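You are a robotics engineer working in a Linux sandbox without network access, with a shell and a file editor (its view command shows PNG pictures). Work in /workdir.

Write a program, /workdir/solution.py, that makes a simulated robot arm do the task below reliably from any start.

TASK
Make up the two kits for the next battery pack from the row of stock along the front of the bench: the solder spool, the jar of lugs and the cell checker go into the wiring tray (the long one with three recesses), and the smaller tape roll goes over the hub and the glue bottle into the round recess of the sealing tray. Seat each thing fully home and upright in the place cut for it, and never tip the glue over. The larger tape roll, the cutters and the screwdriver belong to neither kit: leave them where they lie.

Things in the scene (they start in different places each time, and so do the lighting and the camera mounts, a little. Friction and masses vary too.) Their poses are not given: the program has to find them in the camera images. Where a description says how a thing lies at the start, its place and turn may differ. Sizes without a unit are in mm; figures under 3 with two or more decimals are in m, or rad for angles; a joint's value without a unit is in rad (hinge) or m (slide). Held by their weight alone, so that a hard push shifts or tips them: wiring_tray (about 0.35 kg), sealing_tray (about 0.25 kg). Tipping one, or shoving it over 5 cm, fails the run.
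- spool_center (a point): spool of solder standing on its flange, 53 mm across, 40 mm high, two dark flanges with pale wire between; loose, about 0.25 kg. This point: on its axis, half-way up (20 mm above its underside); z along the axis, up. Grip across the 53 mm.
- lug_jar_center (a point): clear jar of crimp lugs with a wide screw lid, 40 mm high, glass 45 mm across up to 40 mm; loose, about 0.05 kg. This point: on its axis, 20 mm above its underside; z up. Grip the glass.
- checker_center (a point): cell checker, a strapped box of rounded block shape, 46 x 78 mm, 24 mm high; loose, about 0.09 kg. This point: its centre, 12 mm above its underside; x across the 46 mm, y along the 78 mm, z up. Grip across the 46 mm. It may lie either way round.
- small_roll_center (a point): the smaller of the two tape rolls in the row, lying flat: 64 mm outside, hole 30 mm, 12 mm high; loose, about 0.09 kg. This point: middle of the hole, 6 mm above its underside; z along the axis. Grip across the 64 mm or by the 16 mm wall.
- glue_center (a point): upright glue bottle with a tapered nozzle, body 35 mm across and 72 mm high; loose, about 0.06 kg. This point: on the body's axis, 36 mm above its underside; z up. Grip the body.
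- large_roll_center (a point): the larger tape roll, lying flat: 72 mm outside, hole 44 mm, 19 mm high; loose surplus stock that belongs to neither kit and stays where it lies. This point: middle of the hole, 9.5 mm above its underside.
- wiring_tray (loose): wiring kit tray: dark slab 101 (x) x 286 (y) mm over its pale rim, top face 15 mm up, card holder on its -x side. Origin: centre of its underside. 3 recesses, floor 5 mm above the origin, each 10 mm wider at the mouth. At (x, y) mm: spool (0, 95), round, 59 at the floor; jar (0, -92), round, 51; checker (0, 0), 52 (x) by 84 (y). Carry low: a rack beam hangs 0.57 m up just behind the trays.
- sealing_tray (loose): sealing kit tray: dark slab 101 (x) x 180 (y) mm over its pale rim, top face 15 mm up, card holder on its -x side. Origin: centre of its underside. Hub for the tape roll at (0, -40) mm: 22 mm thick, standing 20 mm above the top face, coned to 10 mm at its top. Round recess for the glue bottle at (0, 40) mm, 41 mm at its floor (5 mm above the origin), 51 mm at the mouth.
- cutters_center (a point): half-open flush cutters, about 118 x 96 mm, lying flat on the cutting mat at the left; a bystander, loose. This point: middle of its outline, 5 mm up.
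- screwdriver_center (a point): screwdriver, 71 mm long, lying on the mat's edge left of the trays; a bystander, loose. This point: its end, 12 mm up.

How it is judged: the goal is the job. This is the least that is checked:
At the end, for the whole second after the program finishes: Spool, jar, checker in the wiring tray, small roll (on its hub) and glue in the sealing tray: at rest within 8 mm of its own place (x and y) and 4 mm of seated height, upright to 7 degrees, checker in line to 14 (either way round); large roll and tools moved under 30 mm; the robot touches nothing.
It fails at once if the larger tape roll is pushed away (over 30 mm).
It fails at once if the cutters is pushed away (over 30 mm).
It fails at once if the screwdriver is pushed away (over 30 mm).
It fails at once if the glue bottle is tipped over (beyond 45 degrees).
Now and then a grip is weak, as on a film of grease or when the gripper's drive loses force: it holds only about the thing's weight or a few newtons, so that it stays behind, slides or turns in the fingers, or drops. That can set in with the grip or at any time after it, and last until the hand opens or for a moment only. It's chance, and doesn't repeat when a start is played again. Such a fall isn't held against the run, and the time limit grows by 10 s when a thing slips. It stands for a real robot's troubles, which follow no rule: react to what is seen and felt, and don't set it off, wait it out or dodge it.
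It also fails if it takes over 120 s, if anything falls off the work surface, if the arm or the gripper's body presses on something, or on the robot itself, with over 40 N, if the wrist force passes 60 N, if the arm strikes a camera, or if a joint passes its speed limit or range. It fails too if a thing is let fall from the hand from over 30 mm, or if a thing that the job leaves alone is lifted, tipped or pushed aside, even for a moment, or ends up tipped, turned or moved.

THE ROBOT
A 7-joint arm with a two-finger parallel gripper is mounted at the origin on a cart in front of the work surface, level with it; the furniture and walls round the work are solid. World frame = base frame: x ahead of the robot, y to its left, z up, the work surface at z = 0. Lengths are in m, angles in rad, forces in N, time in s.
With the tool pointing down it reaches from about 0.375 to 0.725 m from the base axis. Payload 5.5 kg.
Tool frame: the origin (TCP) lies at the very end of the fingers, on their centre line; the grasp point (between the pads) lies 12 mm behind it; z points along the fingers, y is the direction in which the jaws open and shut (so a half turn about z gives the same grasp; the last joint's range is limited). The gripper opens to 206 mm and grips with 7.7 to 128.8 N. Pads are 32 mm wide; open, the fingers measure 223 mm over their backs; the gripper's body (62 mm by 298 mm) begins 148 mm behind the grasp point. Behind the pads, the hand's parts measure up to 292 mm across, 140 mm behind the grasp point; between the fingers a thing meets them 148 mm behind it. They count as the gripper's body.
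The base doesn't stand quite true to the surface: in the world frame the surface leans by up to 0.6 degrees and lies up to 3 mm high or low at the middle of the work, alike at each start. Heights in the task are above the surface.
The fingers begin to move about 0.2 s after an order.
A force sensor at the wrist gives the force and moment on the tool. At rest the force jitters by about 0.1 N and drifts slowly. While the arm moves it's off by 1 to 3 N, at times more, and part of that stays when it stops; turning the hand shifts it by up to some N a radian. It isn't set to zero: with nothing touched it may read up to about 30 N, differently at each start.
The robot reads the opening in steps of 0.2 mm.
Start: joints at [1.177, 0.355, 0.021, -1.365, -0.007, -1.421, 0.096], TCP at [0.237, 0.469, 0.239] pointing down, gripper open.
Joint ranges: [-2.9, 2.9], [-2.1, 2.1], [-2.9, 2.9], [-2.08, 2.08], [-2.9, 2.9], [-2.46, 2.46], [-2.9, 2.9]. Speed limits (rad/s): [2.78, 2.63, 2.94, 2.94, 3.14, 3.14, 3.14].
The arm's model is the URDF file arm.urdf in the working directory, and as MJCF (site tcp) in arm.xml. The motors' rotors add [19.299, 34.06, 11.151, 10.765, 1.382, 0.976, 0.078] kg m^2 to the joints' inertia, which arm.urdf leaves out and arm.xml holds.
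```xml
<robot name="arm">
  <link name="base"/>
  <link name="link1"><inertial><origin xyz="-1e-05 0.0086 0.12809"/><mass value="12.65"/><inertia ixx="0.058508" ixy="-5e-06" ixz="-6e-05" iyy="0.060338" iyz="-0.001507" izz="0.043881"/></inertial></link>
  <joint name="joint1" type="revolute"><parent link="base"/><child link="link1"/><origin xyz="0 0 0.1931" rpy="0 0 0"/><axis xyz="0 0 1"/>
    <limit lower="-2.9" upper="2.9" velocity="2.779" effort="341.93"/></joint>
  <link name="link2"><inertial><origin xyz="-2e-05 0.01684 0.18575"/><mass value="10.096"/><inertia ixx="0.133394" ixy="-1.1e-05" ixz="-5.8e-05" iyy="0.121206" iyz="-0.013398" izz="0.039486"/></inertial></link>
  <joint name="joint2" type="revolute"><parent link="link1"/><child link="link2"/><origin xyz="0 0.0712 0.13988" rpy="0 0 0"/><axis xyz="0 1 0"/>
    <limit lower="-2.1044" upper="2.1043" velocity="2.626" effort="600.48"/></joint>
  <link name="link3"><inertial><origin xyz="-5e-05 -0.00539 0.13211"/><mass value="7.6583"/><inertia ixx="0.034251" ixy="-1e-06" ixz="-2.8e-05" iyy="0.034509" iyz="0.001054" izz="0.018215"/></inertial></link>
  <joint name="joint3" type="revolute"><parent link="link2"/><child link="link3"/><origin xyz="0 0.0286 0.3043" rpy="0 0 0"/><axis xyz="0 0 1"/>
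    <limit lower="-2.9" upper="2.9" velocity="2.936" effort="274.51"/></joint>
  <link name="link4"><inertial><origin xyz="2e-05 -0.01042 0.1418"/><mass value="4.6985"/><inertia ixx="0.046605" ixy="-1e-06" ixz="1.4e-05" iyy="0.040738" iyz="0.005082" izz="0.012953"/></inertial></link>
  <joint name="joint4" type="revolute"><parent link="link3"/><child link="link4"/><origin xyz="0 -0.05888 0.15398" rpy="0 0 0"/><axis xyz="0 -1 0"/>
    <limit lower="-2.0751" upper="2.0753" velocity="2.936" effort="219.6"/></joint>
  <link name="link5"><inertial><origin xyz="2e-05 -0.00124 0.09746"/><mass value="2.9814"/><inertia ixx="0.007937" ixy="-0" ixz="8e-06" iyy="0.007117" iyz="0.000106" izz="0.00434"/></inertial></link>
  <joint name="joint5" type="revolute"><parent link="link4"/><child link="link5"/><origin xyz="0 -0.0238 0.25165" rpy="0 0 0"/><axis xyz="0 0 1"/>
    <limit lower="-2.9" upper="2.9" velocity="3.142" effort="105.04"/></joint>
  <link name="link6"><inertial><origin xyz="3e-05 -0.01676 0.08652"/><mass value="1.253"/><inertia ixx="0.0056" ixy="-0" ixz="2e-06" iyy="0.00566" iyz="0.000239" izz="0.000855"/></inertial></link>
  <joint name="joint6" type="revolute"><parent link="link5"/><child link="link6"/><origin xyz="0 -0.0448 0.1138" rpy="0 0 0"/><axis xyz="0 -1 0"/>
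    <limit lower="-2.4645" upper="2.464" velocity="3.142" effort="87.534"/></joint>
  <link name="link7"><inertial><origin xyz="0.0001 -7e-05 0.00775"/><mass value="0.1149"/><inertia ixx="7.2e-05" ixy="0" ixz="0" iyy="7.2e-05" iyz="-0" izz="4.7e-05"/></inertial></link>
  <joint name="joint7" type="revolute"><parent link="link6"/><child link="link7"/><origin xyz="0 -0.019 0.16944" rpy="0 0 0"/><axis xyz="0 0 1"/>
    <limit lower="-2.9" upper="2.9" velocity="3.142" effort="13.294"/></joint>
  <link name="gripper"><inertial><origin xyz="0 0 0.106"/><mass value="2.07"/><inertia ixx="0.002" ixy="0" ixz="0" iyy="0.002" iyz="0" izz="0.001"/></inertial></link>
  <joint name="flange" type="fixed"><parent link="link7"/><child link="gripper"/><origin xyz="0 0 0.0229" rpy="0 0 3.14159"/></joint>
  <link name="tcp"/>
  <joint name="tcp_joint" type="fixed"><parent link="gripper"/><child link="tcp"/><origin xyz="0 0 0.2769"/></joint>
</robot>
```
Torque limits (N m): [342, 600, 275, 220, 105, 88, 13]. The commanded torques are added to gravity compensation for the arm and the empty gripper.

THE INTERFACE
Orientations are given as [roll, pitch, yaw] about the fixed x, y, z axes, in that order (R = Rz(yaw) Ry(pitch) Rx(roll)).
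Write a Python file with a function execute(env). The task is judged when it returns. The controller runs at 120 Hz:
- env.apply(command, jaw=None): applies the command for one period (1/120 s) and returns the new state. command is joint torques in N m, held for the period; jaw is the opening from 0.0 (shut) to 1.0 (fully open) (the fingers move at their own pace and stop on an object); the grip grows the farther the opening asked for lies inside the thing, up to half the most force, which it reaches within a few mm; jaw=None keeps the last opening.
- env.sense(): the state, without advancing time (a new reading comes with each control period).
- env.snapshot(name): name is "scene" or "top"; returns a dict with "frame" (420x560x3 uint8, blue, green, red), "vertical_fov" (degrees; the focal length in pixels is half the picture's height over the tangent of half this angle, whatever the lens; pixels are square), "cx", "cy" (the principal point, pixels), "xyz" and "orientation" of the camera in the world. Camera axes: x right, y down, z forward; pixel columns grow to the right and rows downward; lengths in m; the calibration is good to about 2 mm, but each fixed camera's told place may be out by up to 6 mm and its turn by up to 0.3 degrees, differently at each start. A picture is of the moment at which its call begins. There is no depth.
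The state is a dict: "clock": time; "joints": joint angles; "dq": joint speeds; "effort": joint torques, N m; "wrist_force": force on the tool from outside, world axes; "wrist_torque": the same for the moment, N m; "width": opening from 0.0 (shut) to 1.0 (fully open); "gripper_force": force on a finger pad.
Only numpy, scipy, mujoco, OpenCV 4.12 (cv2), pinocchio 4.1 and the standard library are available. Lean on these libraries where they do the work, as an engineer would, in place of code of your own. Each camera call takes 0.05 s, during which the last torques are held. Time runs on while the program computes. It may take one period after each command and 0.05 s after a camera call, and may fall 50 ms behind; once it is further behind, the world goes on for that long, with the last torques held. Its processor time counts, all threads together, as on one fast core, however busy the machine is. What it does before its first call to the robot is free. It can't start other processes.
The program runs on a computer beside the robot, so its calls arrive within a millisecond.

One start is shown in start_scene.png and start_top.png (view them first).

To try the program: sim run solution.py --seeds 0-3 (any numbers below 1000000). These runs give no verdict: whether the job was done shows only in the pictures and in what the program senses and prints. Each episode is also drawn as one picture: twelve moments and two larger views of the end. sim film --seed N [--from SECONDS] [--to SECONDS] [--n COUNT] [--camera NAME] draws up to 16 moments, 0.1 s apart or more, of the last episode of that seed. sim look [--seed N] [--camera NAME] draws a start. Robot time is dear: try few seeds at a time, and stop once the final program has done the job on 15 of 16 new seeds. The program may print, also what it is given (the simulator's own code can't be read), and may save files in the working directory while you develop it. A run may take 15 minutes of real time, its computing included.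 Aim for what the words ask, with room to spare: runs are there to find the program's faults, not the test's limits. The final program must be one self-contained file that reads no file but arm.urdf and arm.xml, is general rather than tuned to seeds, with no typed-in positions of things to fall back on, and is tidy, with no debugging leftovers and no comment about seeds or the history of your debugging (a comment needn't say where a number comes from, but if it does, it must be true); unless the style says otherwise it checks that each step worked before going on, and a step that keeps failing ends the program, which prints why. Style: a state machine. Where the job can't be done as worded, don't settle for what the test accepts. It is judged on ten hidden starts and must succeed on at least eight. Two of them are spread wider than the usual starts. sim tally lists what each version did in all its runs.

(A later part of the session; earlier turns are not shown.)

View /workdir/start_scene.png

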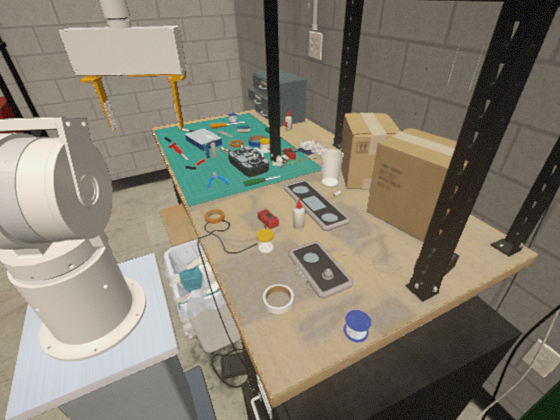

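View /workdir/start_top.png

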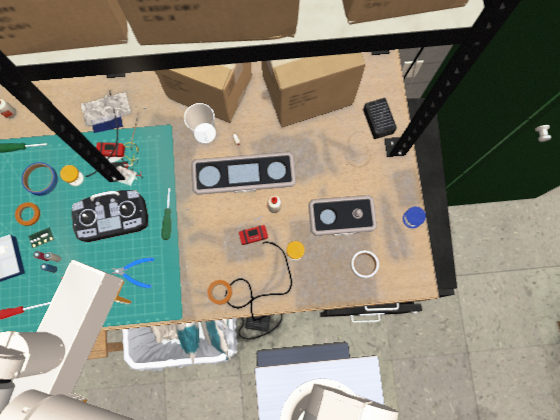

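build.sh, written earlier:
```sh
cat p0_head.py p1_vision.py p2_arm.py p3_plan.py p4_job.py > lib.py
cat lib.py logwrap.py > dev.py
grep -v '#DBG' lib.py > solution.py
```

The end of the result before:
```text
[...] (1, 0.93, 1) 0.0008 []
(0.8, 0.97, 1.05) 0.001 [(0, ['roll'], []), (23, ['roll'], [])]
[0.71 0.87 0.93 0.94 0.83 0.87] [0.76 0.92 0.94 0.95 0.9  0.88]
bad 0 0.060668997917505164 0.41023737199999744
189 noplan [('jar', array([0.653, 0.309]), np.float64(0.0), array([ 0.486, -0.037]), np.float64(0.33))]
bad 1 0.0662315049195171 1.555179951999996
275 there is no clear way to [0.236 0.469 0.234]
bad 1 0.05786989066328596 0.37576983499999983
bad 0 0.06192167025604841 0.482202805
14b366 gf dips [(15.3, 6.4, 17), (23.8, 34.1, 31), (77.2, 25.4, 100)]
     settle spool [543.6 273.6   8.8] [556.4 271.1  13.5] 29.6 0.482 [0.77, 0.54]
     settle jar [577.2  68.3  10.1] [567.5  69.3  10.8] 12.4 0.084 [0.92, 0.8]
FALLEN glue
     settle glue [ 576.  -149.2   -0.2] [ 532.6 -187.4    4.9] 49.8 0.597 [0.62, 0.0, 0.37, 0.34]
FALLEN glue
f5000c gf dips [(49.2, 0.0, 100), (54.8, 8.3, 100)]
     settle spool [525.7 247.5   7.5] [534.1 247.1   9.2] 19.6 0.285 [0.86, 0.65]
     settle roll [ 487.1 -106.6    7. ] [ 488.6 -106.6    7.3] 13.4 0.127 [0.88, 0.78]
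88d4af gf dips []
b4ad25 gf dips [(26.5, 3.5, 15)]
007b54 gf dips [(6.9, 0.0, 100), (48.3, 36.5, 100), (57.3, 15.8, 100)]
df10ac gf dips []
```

```bash
cd /workdir && grep -n -A12 "^VIVID" p1_vision.py p0_head.py; grep -n -A40 "def classify" p1_vision.py; cat st.py
```

```text
p1_vision.py:100:VIVID = {"blue": (228, 25, 60, .08, .40), "yellow": (47, 7, 11, .42, .72),
p1_vision.py-101-         "orange": (28, 8, 12, .42, .72), "red": (0, 11, 21, .30, .62)}
p1_vision.py-102-
p1_vision.py-103-
p1_vision.py-104-def ramp(value, zero, one):
p1_vision.py-105-    return np.clip((value - zero) / (one - zero), 0.0, 1.0)
p1_vision.py-106-
p1_vision.py-107-
p1_vision.py-108-class View:
p1_vision.py-109-    """One picture and the camera that took it; `backdrop` is the same view without the stock."""
p1_vision.py-110-
p1_vision.py-111-    def __init__(self, shot, correction=np.zeros(6), backdrop=None):
p1_vision.py-112-        self.shot, self.correction, self.backdrop = shot, correction, backdrop
136:    def classify(self, colour):
137-        if colour == "changed":
138-            change = cv2.absdiff(self.frame, self.backdrop.frame).max(2).astype(np.float32)
139-            return cv2.morphologyEx(ramp(change, 15, 40), cv2.MORPH_CLOSE, np.ones((3, 3)))
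140-
141-        def on_bench(image, percentile=50):
142-            return np.percentile(self.rectify(image, 0.0, 0.01)[0], percentile)
143-
144-        bgr = self.frame.astype(np.float32) / 255
145-        hue, sat, val = cv2.split(cv2.cvtColor(bgr, cv2.COLOR_BGR2HSV))
146-        light = val / on_bench(val)
147-        if colour == "dark":
148-            slab = on_bench(light, 3)
149-            return ramp((light - slab) / (1 - slab), .52, .15)
150-        if colour == "pale":
151-            coolness = bgr[..., 0] / (bgr[..., 2] + 0.01)
152-            return ramp(coolness - on_bench(coolness), .04, .13) * ramp(light, .85, 1.0)
153-        middle, near, far, dull, vivid = VIVID[colour]
154-        if colour in ("yellow", "orange") and self.rot[2, 2] < -0.9:
155-            middle -= 3   # from above they look redder
156-        return (ramp(np.abs(wrap(hue - middle, 360)), far, near) * ramp(sat, dull, vivid)
157-                * ramp(light, .35, .5))
158-
159-    def without_stock(self, world):
160-        """This view with the things to be moved painted over in the colour of the bench."""
161-        frame = self.frame.copy()
162-        bench = np.median(self.rectify(frame, 0.0, 0.02)[0], axis=(0, 1)).tolist()
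163-        for name in HOMES:
164-            hull = cv2.convexHull(self.project(outline(name, world[name])).astype(np.int32))
165-            cv2.fillConvexPoly(frame, hull, bench)
166-            cv2.polylines(frame, [hull], True, bench, 7)
167-        backdrop = View({**self.shot, "frame": frame}, self.correction)
168-        backdrop.masks["changed"] = (frame != self.frame).any(2).astype(np.float32)
169-        return backdrop
170-
171-    def rectify(self, image, z, cell):
172-        """The image resampled on a grid over the work area at height z, and that grid."""
173-        grid = np.stack(np.meshgrid(np.arange(*WORK_X, cell), np.arange(*WORK_Y, cell), [z],
174-                                    indexing="ij"), -1)[:, :, 0]
175-        pixels = self.project(grid).astype(np.float32)
176-        return cv2.remap(image, pixels, None, cv2.INTER_LINEAR), grid
from lib import *
import pickle,common,glob
shots=[common.load(s)['top'] for s in range(24)]
for h in '88d4af b4ad25 007b54 bab884 9e8280 381491 a3cf6d c40e29'.split():
    x=pickle.load(open(f'data/run_{h}.pk','rb'))[1][0][2];shots.append(dict(x,frame=cv2.imdecode(x['frame'],1)))
o=[]
for sh in shots:
    im=common.ortho(sh,.012,res=.001,x=(.33,.74),y=(.3,.45));h,s,v=cv2.split(cv2.cvtColor(im.astype(np.float32)/255,cv2.COLOR_BGR2HSV))
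    er=lambda m:cv2.morphologyEx(m.astype(np.uint8),cv2.MORPH_OPEN,np.ones((4,4)))
    mat=.45-np.median((( (h>150)&(h<195)&(s>.25))*np.arange(h.shape[1])).max(1))/1000
    o.append([mat]+[.45-np.where(m.any(0))[0].max()/1000 if m.any() else 1 for m in (er((h>100)&(h<150)&(s>.35)&(v<.55)),er((h>198)&(h<219)&(s>.5)))])
o=np.array(o);print('mat,screwdriver,cutters',o.min(0),'rel. mat',np.sort(o[:,1]-o[:,0])[:5].round(3),np.sort(o[:,2]-o[:,0])[:5].round(3))
def find(sh):
    j=Job.__new__(Job);j.world={};m=j.find_all(View(sh));return m,j.world
base=[find(s)[1] for s in shots]
for g in ((.6,.6,.6),(1.2,1.2,1.2),(.88,1,1.08),(1.12,1,.92),(1,1.07,1),(1,.93,1),(.8,.97,1.05)):
    bad=[];worst=0
    for i,sh in enumerate(shots):
        m,w=find(dict(sh,frame=np.clip(sh['frame']*np.array(g),0,255).astype(np.uint8)))
        e={n:np.linalg.norm(w[n].pos-base[i][n].pos) for n in w};worst=max(worst,*[v for v in e.values() if v<.003])
        if m or max(e.values())>.003: bad.append((i,m,[n for n in e if e[n]>.003]))
    print(g,round(worst,4),bad)
```

```bash
cd /workdir && sed -i 's/"yellow": (47, 7, 11, .42, .72)/"yellow": (52, 12, 16, .42, .72)/' p1_vision.py && sh build.sh && python3 st.py
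```

```text
mat,screwdriver,cutters [0.326 0.346 0.352] rel. mat [0.013 0.014 0.015 0.016 0.016] [0.016 0.017 0.017 0.019 0.023]
(0.6, 0.6, 0.6) 0.0001 []
(1.2, 1.2, 1.2) 0.0003 []
(0.88, 1, 1.08) 0.0007 []
(1.12, 1, 0.92) 0.0007 []
(1, 1.07, 1) 0.0007 []
(1, 0.93, 1) 0.0008 []
(0.8, 0.97, 1.05) 0.001 [(0, ['roll'], []), (23, ['roll'], [])]
```

```bash
cd /workdir && md5sum solution.py && sim run solution.py --seeds 200-203 > f1.txt 2>&1; cat f1.txt
```

```bash
cd /workdir && cat p4_job.py
```

```text
a1c6b3fc618f12d63e3eb55727c85d3a  solution.py
seed 200: ran (90.72 s, 1.64 s of it while the program computed)
  peaks (forces smoothed over 0.04 s; joint_speed as a share of its limit): {'wrist_N': 9.56, 'joint_speed': 0.65}
  printed:
       0.1 s  centring the spool to check the cameras
       9.7 s  fetching the checker
      13.6 s  the checker has slipped
      17.6 s  fetching the checker
      21.4 s  the checker has slipped
      25.4 s  fetching the checker
      29.2 s  the checker has slipped
      33.2 s  fetching the spool
      42.1 s  fetching the jar
      53.0 s  fetching the roll
      64.7 s  fetching the glue
      77.5 s  fetching the checker
      89.3 s  both kits are complete
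seed 201: ran (68.21 s, 1.34 s of it while the program computed)
  peaks (forces smoothed over 0.04 s; joint_speed as a share of its limit): {'wrist_N': 24.8, 'joint_speed': 0.65}
  printed:
       0.1 s  centring the jar to check the cameras
      10.4 s  fetching the checker
      22.2 s  fetching the spool
      31.9 s  fetching the jar
      41.6 s  fetching the roll
      53.7 s  fetching the glue
      66.8 s  both kits are complete
seed 202: ran (74.26 s, 1.65 s of it while the program computed)
  peaks (forces smoothed over 0.04 s; joint_speed as a share of its limit): {'wrist_N': 13.73, 'joint_speed': 0.65}
  printed:
       0.1 s  centring the jar to check the cameras
      10.4 s  fetching the checker
      22.2 s  fetching the spool
      32.2 s  fetching the jar
      35.4 s  no firm grip on the jar
      38.2 s  fetching the jar
      47.1 s  the jar did not feel fully home
      49.7 s  fetching the roll
      63.0 s  fetching the glue
      72.8 s  both kits are complete
seed 203: ran (71.78 s, 1.45 s of it while the program computed)
  peaks (forces smoothed over 0.04 s; joint_speed as a share of its limit): {'wrist_N': 12.66, 'joint_speed': 0.65}
  printed:
       0.1 s  centring the spool to check the cameras
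      10.2 s  fetching the checker
      20.1 s  fetching the spool
      30.7 s  fetching the jar
      33.9 s  no firm grip on the jar
      36.8 s  fetching the jar
      46.5 s  fetching the roll
      58.8 s  fetching the glue
      70.4 s  both kits are complete
seed 200 drawn, picture: /workdir/pics/film_56_200.png
seed 201 drawn, picture: /workdir/pics/film_56_201.png
seed 202 drawn, picture: /workdir/pics/film_56_202.png
seed 203 drawn, picture: /workdir/pics/film_56_203.png
4 run
```

```text
# ----------------------------------------------------------------------------- the job

TRAVEL_SPEED, REACH_SPEED = 0.75, 0.22
CARRY_SPEED = {**dict.fromkeys(HOMES, 0.14), "glue": 0.10}
SLIP = 0.0055         # a thing seen this far from its place in the hand has slipped
MAX_TRIES = 5


class State(Enum):
    SURVEY = auto()      # from the parking pose, find everything and see what is left to do
    CENTRE = auto()      # squeeze one thing from two sides, to give the cameras a known point
    CHOOSE = auto()      # plan the next transfer
    GRIP = auto()
    CARRY = auto()
    SEAT = auto()
    SET_DOWN = auto()    # the grip has failed: put the thing down where it is
    WITHDRAW = auto()    # let go and return to the parking pose
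    DONE = auto()


class Job:
    def __init__(self, env):
        self.kin = Kinematics()
        self.planner = Planner(self.kin)
        self.arm = Arm(env, self.kin)
        self.parking = self.arm.hand
        self.corrections = np.zeros((2, 6))   # to the told poses of the top and scene cameras
        self.backdrops = (None, None)
        self.centred = None          # (name, position) of the thing squeezed for calibration
        self.calibrated = False
        self.world = {}              # the pose of each thing and tray
        self.pending = []            # the things that are not yet home
        self.handled = set()         # those that the hand has gone for
        self.felt_home = set()       # those that touched down at their seated height
        self.plan = None
        self.held = None             # the carried thing's pose in the tool frame
        self.gripped_width = 0.0
        self.sag = 0.0               # how far it has slid down the pads
        self.scene_pos = None
        self.tries = {}

    def run(self):
        steps = {State.SURVEY: self.survey, State.CENTRE: self.centre,
                 State.CHOOSE: self.choose, State.GRIP: self.grip, State.CARRY: self.carry,
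                 State.SEAT: self.seat, State.SET_DOWN: self.set_down,
                 State.WITHDRAW: self.withdraw}
        state = State.SURVEY
        while state is not State.DONE:
            state = steps[state]()
        self.say("both kits are complete")

    def say(self, text):
        print(f"{self.arm.clock:6.1f} s  {text}")

    def attempt(self, what):
        self.tries[what] = self.tries.get(what, 0) + 1
        if self.tries[what] > MAX_TRIES:
            raise Fault(f"{what} keeps failing")

    # Looking

    def views(self, shots):
        return list(map(View, shots, self.corrections, self.backdrops))

    def find_all(self, top):
        """Everything in the picture from above, taken to stand upright; the names not found."""
        missing = []
        for name in SHAPES:
            if name in HOMES:
                guesses = guess_by_colour(top, name)
            elif name in self.world:
                guesses = [self.world[name]]
            else:
                guesses = guess_tray(top, name) if name in TRAYS else guess_large_roll(top)
            score, pose = locate(top, name, guesses, self.world)
            if score > 0.5:
                self.world[name] = pose
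            else:
                missing.append(name)
        return missing

    def is_home(self, name):
        shape, pose, home = SHAPES[name], self.world[name], home_of(name, self.world)
        off = pose(shape.mark * UP) - home(shape.mark * UP)
        twist = 0.0 if shape.round else abs(wrap(pose.yaw - home.yaw, np.pi))
        print("    ", name, np.round(1000 * off, 1), np.degrees([twist, pose.tilt]).round(1)) if np.linalg.norm(off) < .1 and (self.plan is None or name == self.plan.name or np.linalg.norm(off) > .003) else 0 #DBG
        # Touch gauges height better than the cameras, which see the seated checker a little high.
        height_slack = 0.005 if name in self.felt_home or name == "checker" else 0.0035
        return (np.linalg.norm(off[:2]) < 0.0055 and abs(off[2]) < height_slack
                and twist < np.radians(9) and pose.tilt < np.radians(5))

    def look_again(self, name):
        self.say(f"the {name} is not to be seen standing: it has fallen over or is hidden")
        self.attempt(f"finding the {name}")
        self.arm.hold(0.2)
        return State.SURVEY

    def survey(self):
        self.arm.rest()
        shots = [self.arm.snapshot(camera) for camera in ("top", "scene")]
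        top, scene = self.views(shots)
        self.scene_pos = scene.pos
        if missing := self.find_all(top):
            return self.look_again(missing[0])
        if not self.calibrated:
            known = []
            if self.centred:
                name, pos = self.centred
                mark = self.world[name](SHAPES[name].mark * UP)
                known = [(top.project(mark), mark[2], axis, axis @ pos) for axis in np.eye(3)[:2]]
            self.corrections = calibrate(top, scene, self.world, known)
            print("     corr", np.round(1000 * np.array(self.corrections), 1).tolist()) #DBG
            top, scene = self.views(shots)
            self.find_all(top)
            if not known:
                return State.CENTRE
            self.calibrated = True
            self.backdrops = [view.without_stock(self.world) for view in (top, scene)]
        for name in self.handled:
            pose = settle(top, scene, name, self.world, may_tilt=name not in self.felt_home)
            if pose is None:
                return self.look_again(name)
            self.world[name] = pose
        _E.job = self #DBG
        print("     trays", [(np.round(1000 * self.world[t].pos[:2], 1).tolist(), float(np.degrees(self.world[t].yaw).round(1))) for t in TRAYS]) #DBG
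        self.pending = [name for name in HOMES if not self.is_home(name)]
        return State.CHOOSE if self.pending else State.DONE

    def shift_in_hand(self):
        """How the side camera sees the carried thing to have moved in the hand.

        Zero if it is hidden; infinite if it is not there.
        """
        name, tool = self.plan.name, self.kin.tool(self.arm.state["joints"])
        scene = View(self.arm.snapshot("scene"), self.corrections[1], self.backdrops[1])
        pose = Pose(tool(self.held.pos), tool.rot @ self.held.rot)
        sight = heading(np.arctan2(*(pose.pos - scene.pos)[1::-1]))
        hiding = [points for points in hand_outlines(tool, self.arm.opening)
                  if (points[:, :2] - tool.pos[:2]).dot(sight[:2]).min() < 0.004]
        patch = Patch(scene, name, pose, hiding + blockers_of(scene, name, pose, self.world))
        if patch.match(pose)[1] < 0.3:
            _E.notes.append((self.arm.clock, name, 0, 0, 1, patch.match(pose)[1], 1)) #DBG
            return np.zeros(3)
        axes = np.array([-UP, np.cross(sight, UP)])
        fitted = align([patch], pose, np.pad(axes, ((0, 0), (0, 3))), rounds=4)
        down, aside = axes @ (fitted.pos - pose.pos) #DBG
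        _E.notes.append((self.arm.clock, name, down * 1000, aside * 1000, *patch.match(pose), patch.match(fitted)[0])) #DBG
        return fitted.pos - pose.pos if patch.match(fitted)[0] > 0.4 else np.full(3, np.inf)

    def still_between_pads(self):
        return (self.arm.state["gripper_force"] > 0.05
                and abs(self.arm.opening - self.gripped_width) < 0.003)

    def grip_is_firm(self):
        return self.still_between_pads() and self.arm.state["gripper_force"] > 45

    def over_bare_bench(self):
        name, below = self.plan.name, self.kin.tool(self.arm.q)(self.held.pos)[:2]
        return all(distance_to(other, pose, below) > max(SHAPES[name].size[:2]) / 2
                   for other, pose in self.world.items() if other != name)

    # Moving

    def travel(self, goal):
        path = self.planner.travel(self.arm.q, goal, self.arm.jaw, self.world)
        if not self.arm.follow(path, TRAVEL_SPEED, stop=self.arm.bumped(25)):
            raise Fault("the arm bumped into something")

    def reach_down(self, hand):
        """Bring the open fingers down round a thing; False if they touch anything."""
        bumped = self.arm.bumped(12)
        return self.arm.line(hand, REACH_SPEED,
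                             stop=lambda: bumped() or self.arm.state["gripper_force"] > 1)

    def centre(self):
        self.attempt("centring a thing for the cameras")
        gap = 0.016
        name, first, second = self.planner.centring(self.world, self.arm.q, gap)
        width = SHAPES[name].size[0]
        self.say(f"centring the {name} to check the cameras")
        self.arm.jaw = width + 2 * gap
        self.travel(raised(first.hand))
        for stance in (first, second):
            if stance is second:
                self.arm.open_to(width + 2 * gap)
                self.arm.line(raised(first.hand, SWING), REACH_SPEED)
                self.arm.line(raised(second.hand, SWING), REACH_SPEED)
            if self.reach_down(stance.hand):
                self.gripped_width = self.arm.close_on(width)
            if abs(self.arm.opening - width) > 0.0035:
                self.say(f"the jaws did not close cleanly on the {name}")
                return State.WITHDRAW
        self.centred = (name, self.kin.tool(self.arm.state["joints"]).pos)
        return State.WITHDRAW

    def choose(self):
        names = sorted(self.pending, key=lambda name: self.tries.get(f"seating the {name}", 0) > 2)
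        plan = self.planner.next_transfer(names, self.world, self.arm.q, self.scene_pos)
        if plan is None:
            raise Fault(f"there is no safe way to move the {' or the '.join(self.pending)}")
        self.plan = plan
        self.handled.add(plan.name)
        self.felt_home.discard(plan.name)
        self.attempt(f"seating the {self.plan.name}")
        self.say(f"fetching the {self.plan.name}")
        print("     plan", self.plan.pick.hand.round(3), self.plan.place.hand.round(3), round(self.plan.cost, 2), self.plan.width) #DBG
        return State.GRIP

    def grip(self):
        arm, plan = self.arm, self.plan
        pose, hand = self.world[plan.name], plan.pick.hand
        arm.jaw = plan.width + 2 * FINGER_GAP
        self.travel(raised(hand))
        perched = pose.pos[2] > 0.002   # on a tray its height is less sure: feel the way down
        if not self.reach_down(raised(hand, hand[2] + 0.008) if perched else hand):
            self.say("the fingers met something on the way down")
            return State.WITHDRAW
        if perched and not arm.line(raised(hand, hand[2] - 0.002), 0.012, stop=arm.bumped(3)):
            arm.line(raised(arm.hand, arm.hand[2] + 0.001), 0.012)
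        self.gripped_width = arm.close_on(plan.width, 0.02 if perched else 0.07)
        print("     grip", round(self.gripped_width * 1000, 1), round(self.arm.state["gripper_force"], 1)) #DBG
        if not (-0.013 < self.gripped_width - plan.width < 0.003 and self.grip_is_firm()):
            self.say(f"no firm grip on the {plan.name}")
            return State.WITHDRAW
        tool, goal = self.kin.tool(plan.place.q), plan.goal
        self.held, self.sag = Pose((goal.pos - tool.pos) @ tool.rot, tool.rot.T @ goal.rot), 0.0
        return State.CARRY

    def carry(self):
        """Carry under watch.  A thing that slips goes down at once if the bench below is bare;
        over a tray's edge it would topple, so there it goes on while it hangs clear."""
        arm, path = self.arm, self.plan.carry

        def trouble():
            nonlocal next_look
            if bumped() or not self.still_between_pads():
                return True
            if not self.grip_is_firm() and (was_firm or self.over_bare_bench()):
                return True
            if arm.clock < next_look:
                return False
            next_look = arm.clock + 0.18
            return np.linalg.norm(self.shift_in_hand()) > SLIP

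        arm.line(self.kin.hand(path[0]), 0.05, stop=lambda: not self.still_between_pads())
        bumped = arm.bumped(16)
        while True:
            arm.hold(0.06)
            shift = self.shift_in_hand()
            slid, was_firm = np.linalg.norm(shift) > SLIP, self.grip_is_firm()
            if bumped() or not self.still_between_pads() or np.hypot(*shift[:2]) > 2 * SLIP:
                break
            if np.abs(path[-1] - arm.q).max() < 0.002:
                return State.SEAT
            if (slid or not was_firm) and self.over_bare_bench():
                break
            ahead = min(np.linalg.norm(path - arm.q, axis=1).argmin() + 2, len(path) - 1)
            path = np.vstack([arm.q, path[ahead:]])
            if slid:
                sag = max(-shift[2], 0.002)
                path = self.kin.trace([self.kin.hand(q) + [0, 0, sag, 0, 0] for q in path], arm.q)
                if (self.sag or path is None
                        or self.planner.room.crowding(path, arm.opening) > TOO_CLOSE):
                    break
                self.say(f"the {self.plan.name} has slid in the hand: carrying it higher")
                self.held = replace(self.held, pos=self.held.pos + shift @ self.kin.tool(arm.q).rot)
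                self.sag = sag
                arm.line(self.kin.hand(path[0]), 0.05)
            else:
                next_look = arm.clock + 0.15
                arm.follow(path, CARRY_SPEED[self.plan.name], accel=2.5, stop=trouble)
        self.say(f"the {self.plan.name} has slipped")
        print("     ", round(arm.opening, 4), round(arm.state["gripper_force"], 1), bumped(), np.round(_E.notes[-1][2:], 2), arm.hand.round(3), self.over_bare_bench()) #DBG
        return State.SET_DOWN

    def seat(self):
        z = self.plan.place.hand[2] - 0.0005
        landed = self.arm.press_down(z + self.sag, z - 0.003, patience=1.0)
        print("     seat", landed, (1000 * (self.kin.hand(self.arm.state["joints"]) - self.plan.place.hand)[:3]).round(2)) #DBG
        if landed and self.arm.hand[2] < z + self.sag + 0.002:
            self.felt_home.add(self.plan.name)
        else:
            self.say(f"the {self.plan.name} did not feel fully home")
        return State.WITHDRAW

    def set_down(self):
        if self.arm.state["gripper_force"] > 0.05:
            z = self.plan.place.hand[2] - self.plan.goal.pos[2]
            hand = self.arm.hand
            if hand[2] > z + 0.06 and self.over_bare_bench():
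                self.arm.line(hand + [0, 0, z + 0.05 - hand[2], 0, 0], 0.1)
            self.arm.press_down(z, z - 0.0005, patience=0.0)
        return State.WITHDRAW

    def withdraw(self):
        arm = self.arm
        arm.open_to(max(arm.jaw, self.gripped_width + 0.014))
        self.gripped_width = 0.0
        arm.line(raised(arm.hand), REACH_SPEED, stop=arm.bumped(25))
        self.travel(self.parking)
        arm.hold(0.05)
        return State.SURVEY


def execute(env):
    job = Job(env)
    try:
        job.run()
    except Fault as fault:
        job.say(f"stopped: {fault}")
    job.arm.rest()
```

View /workdir/pics/film_56_200.png

View /workdir/pics/film_56_202.png

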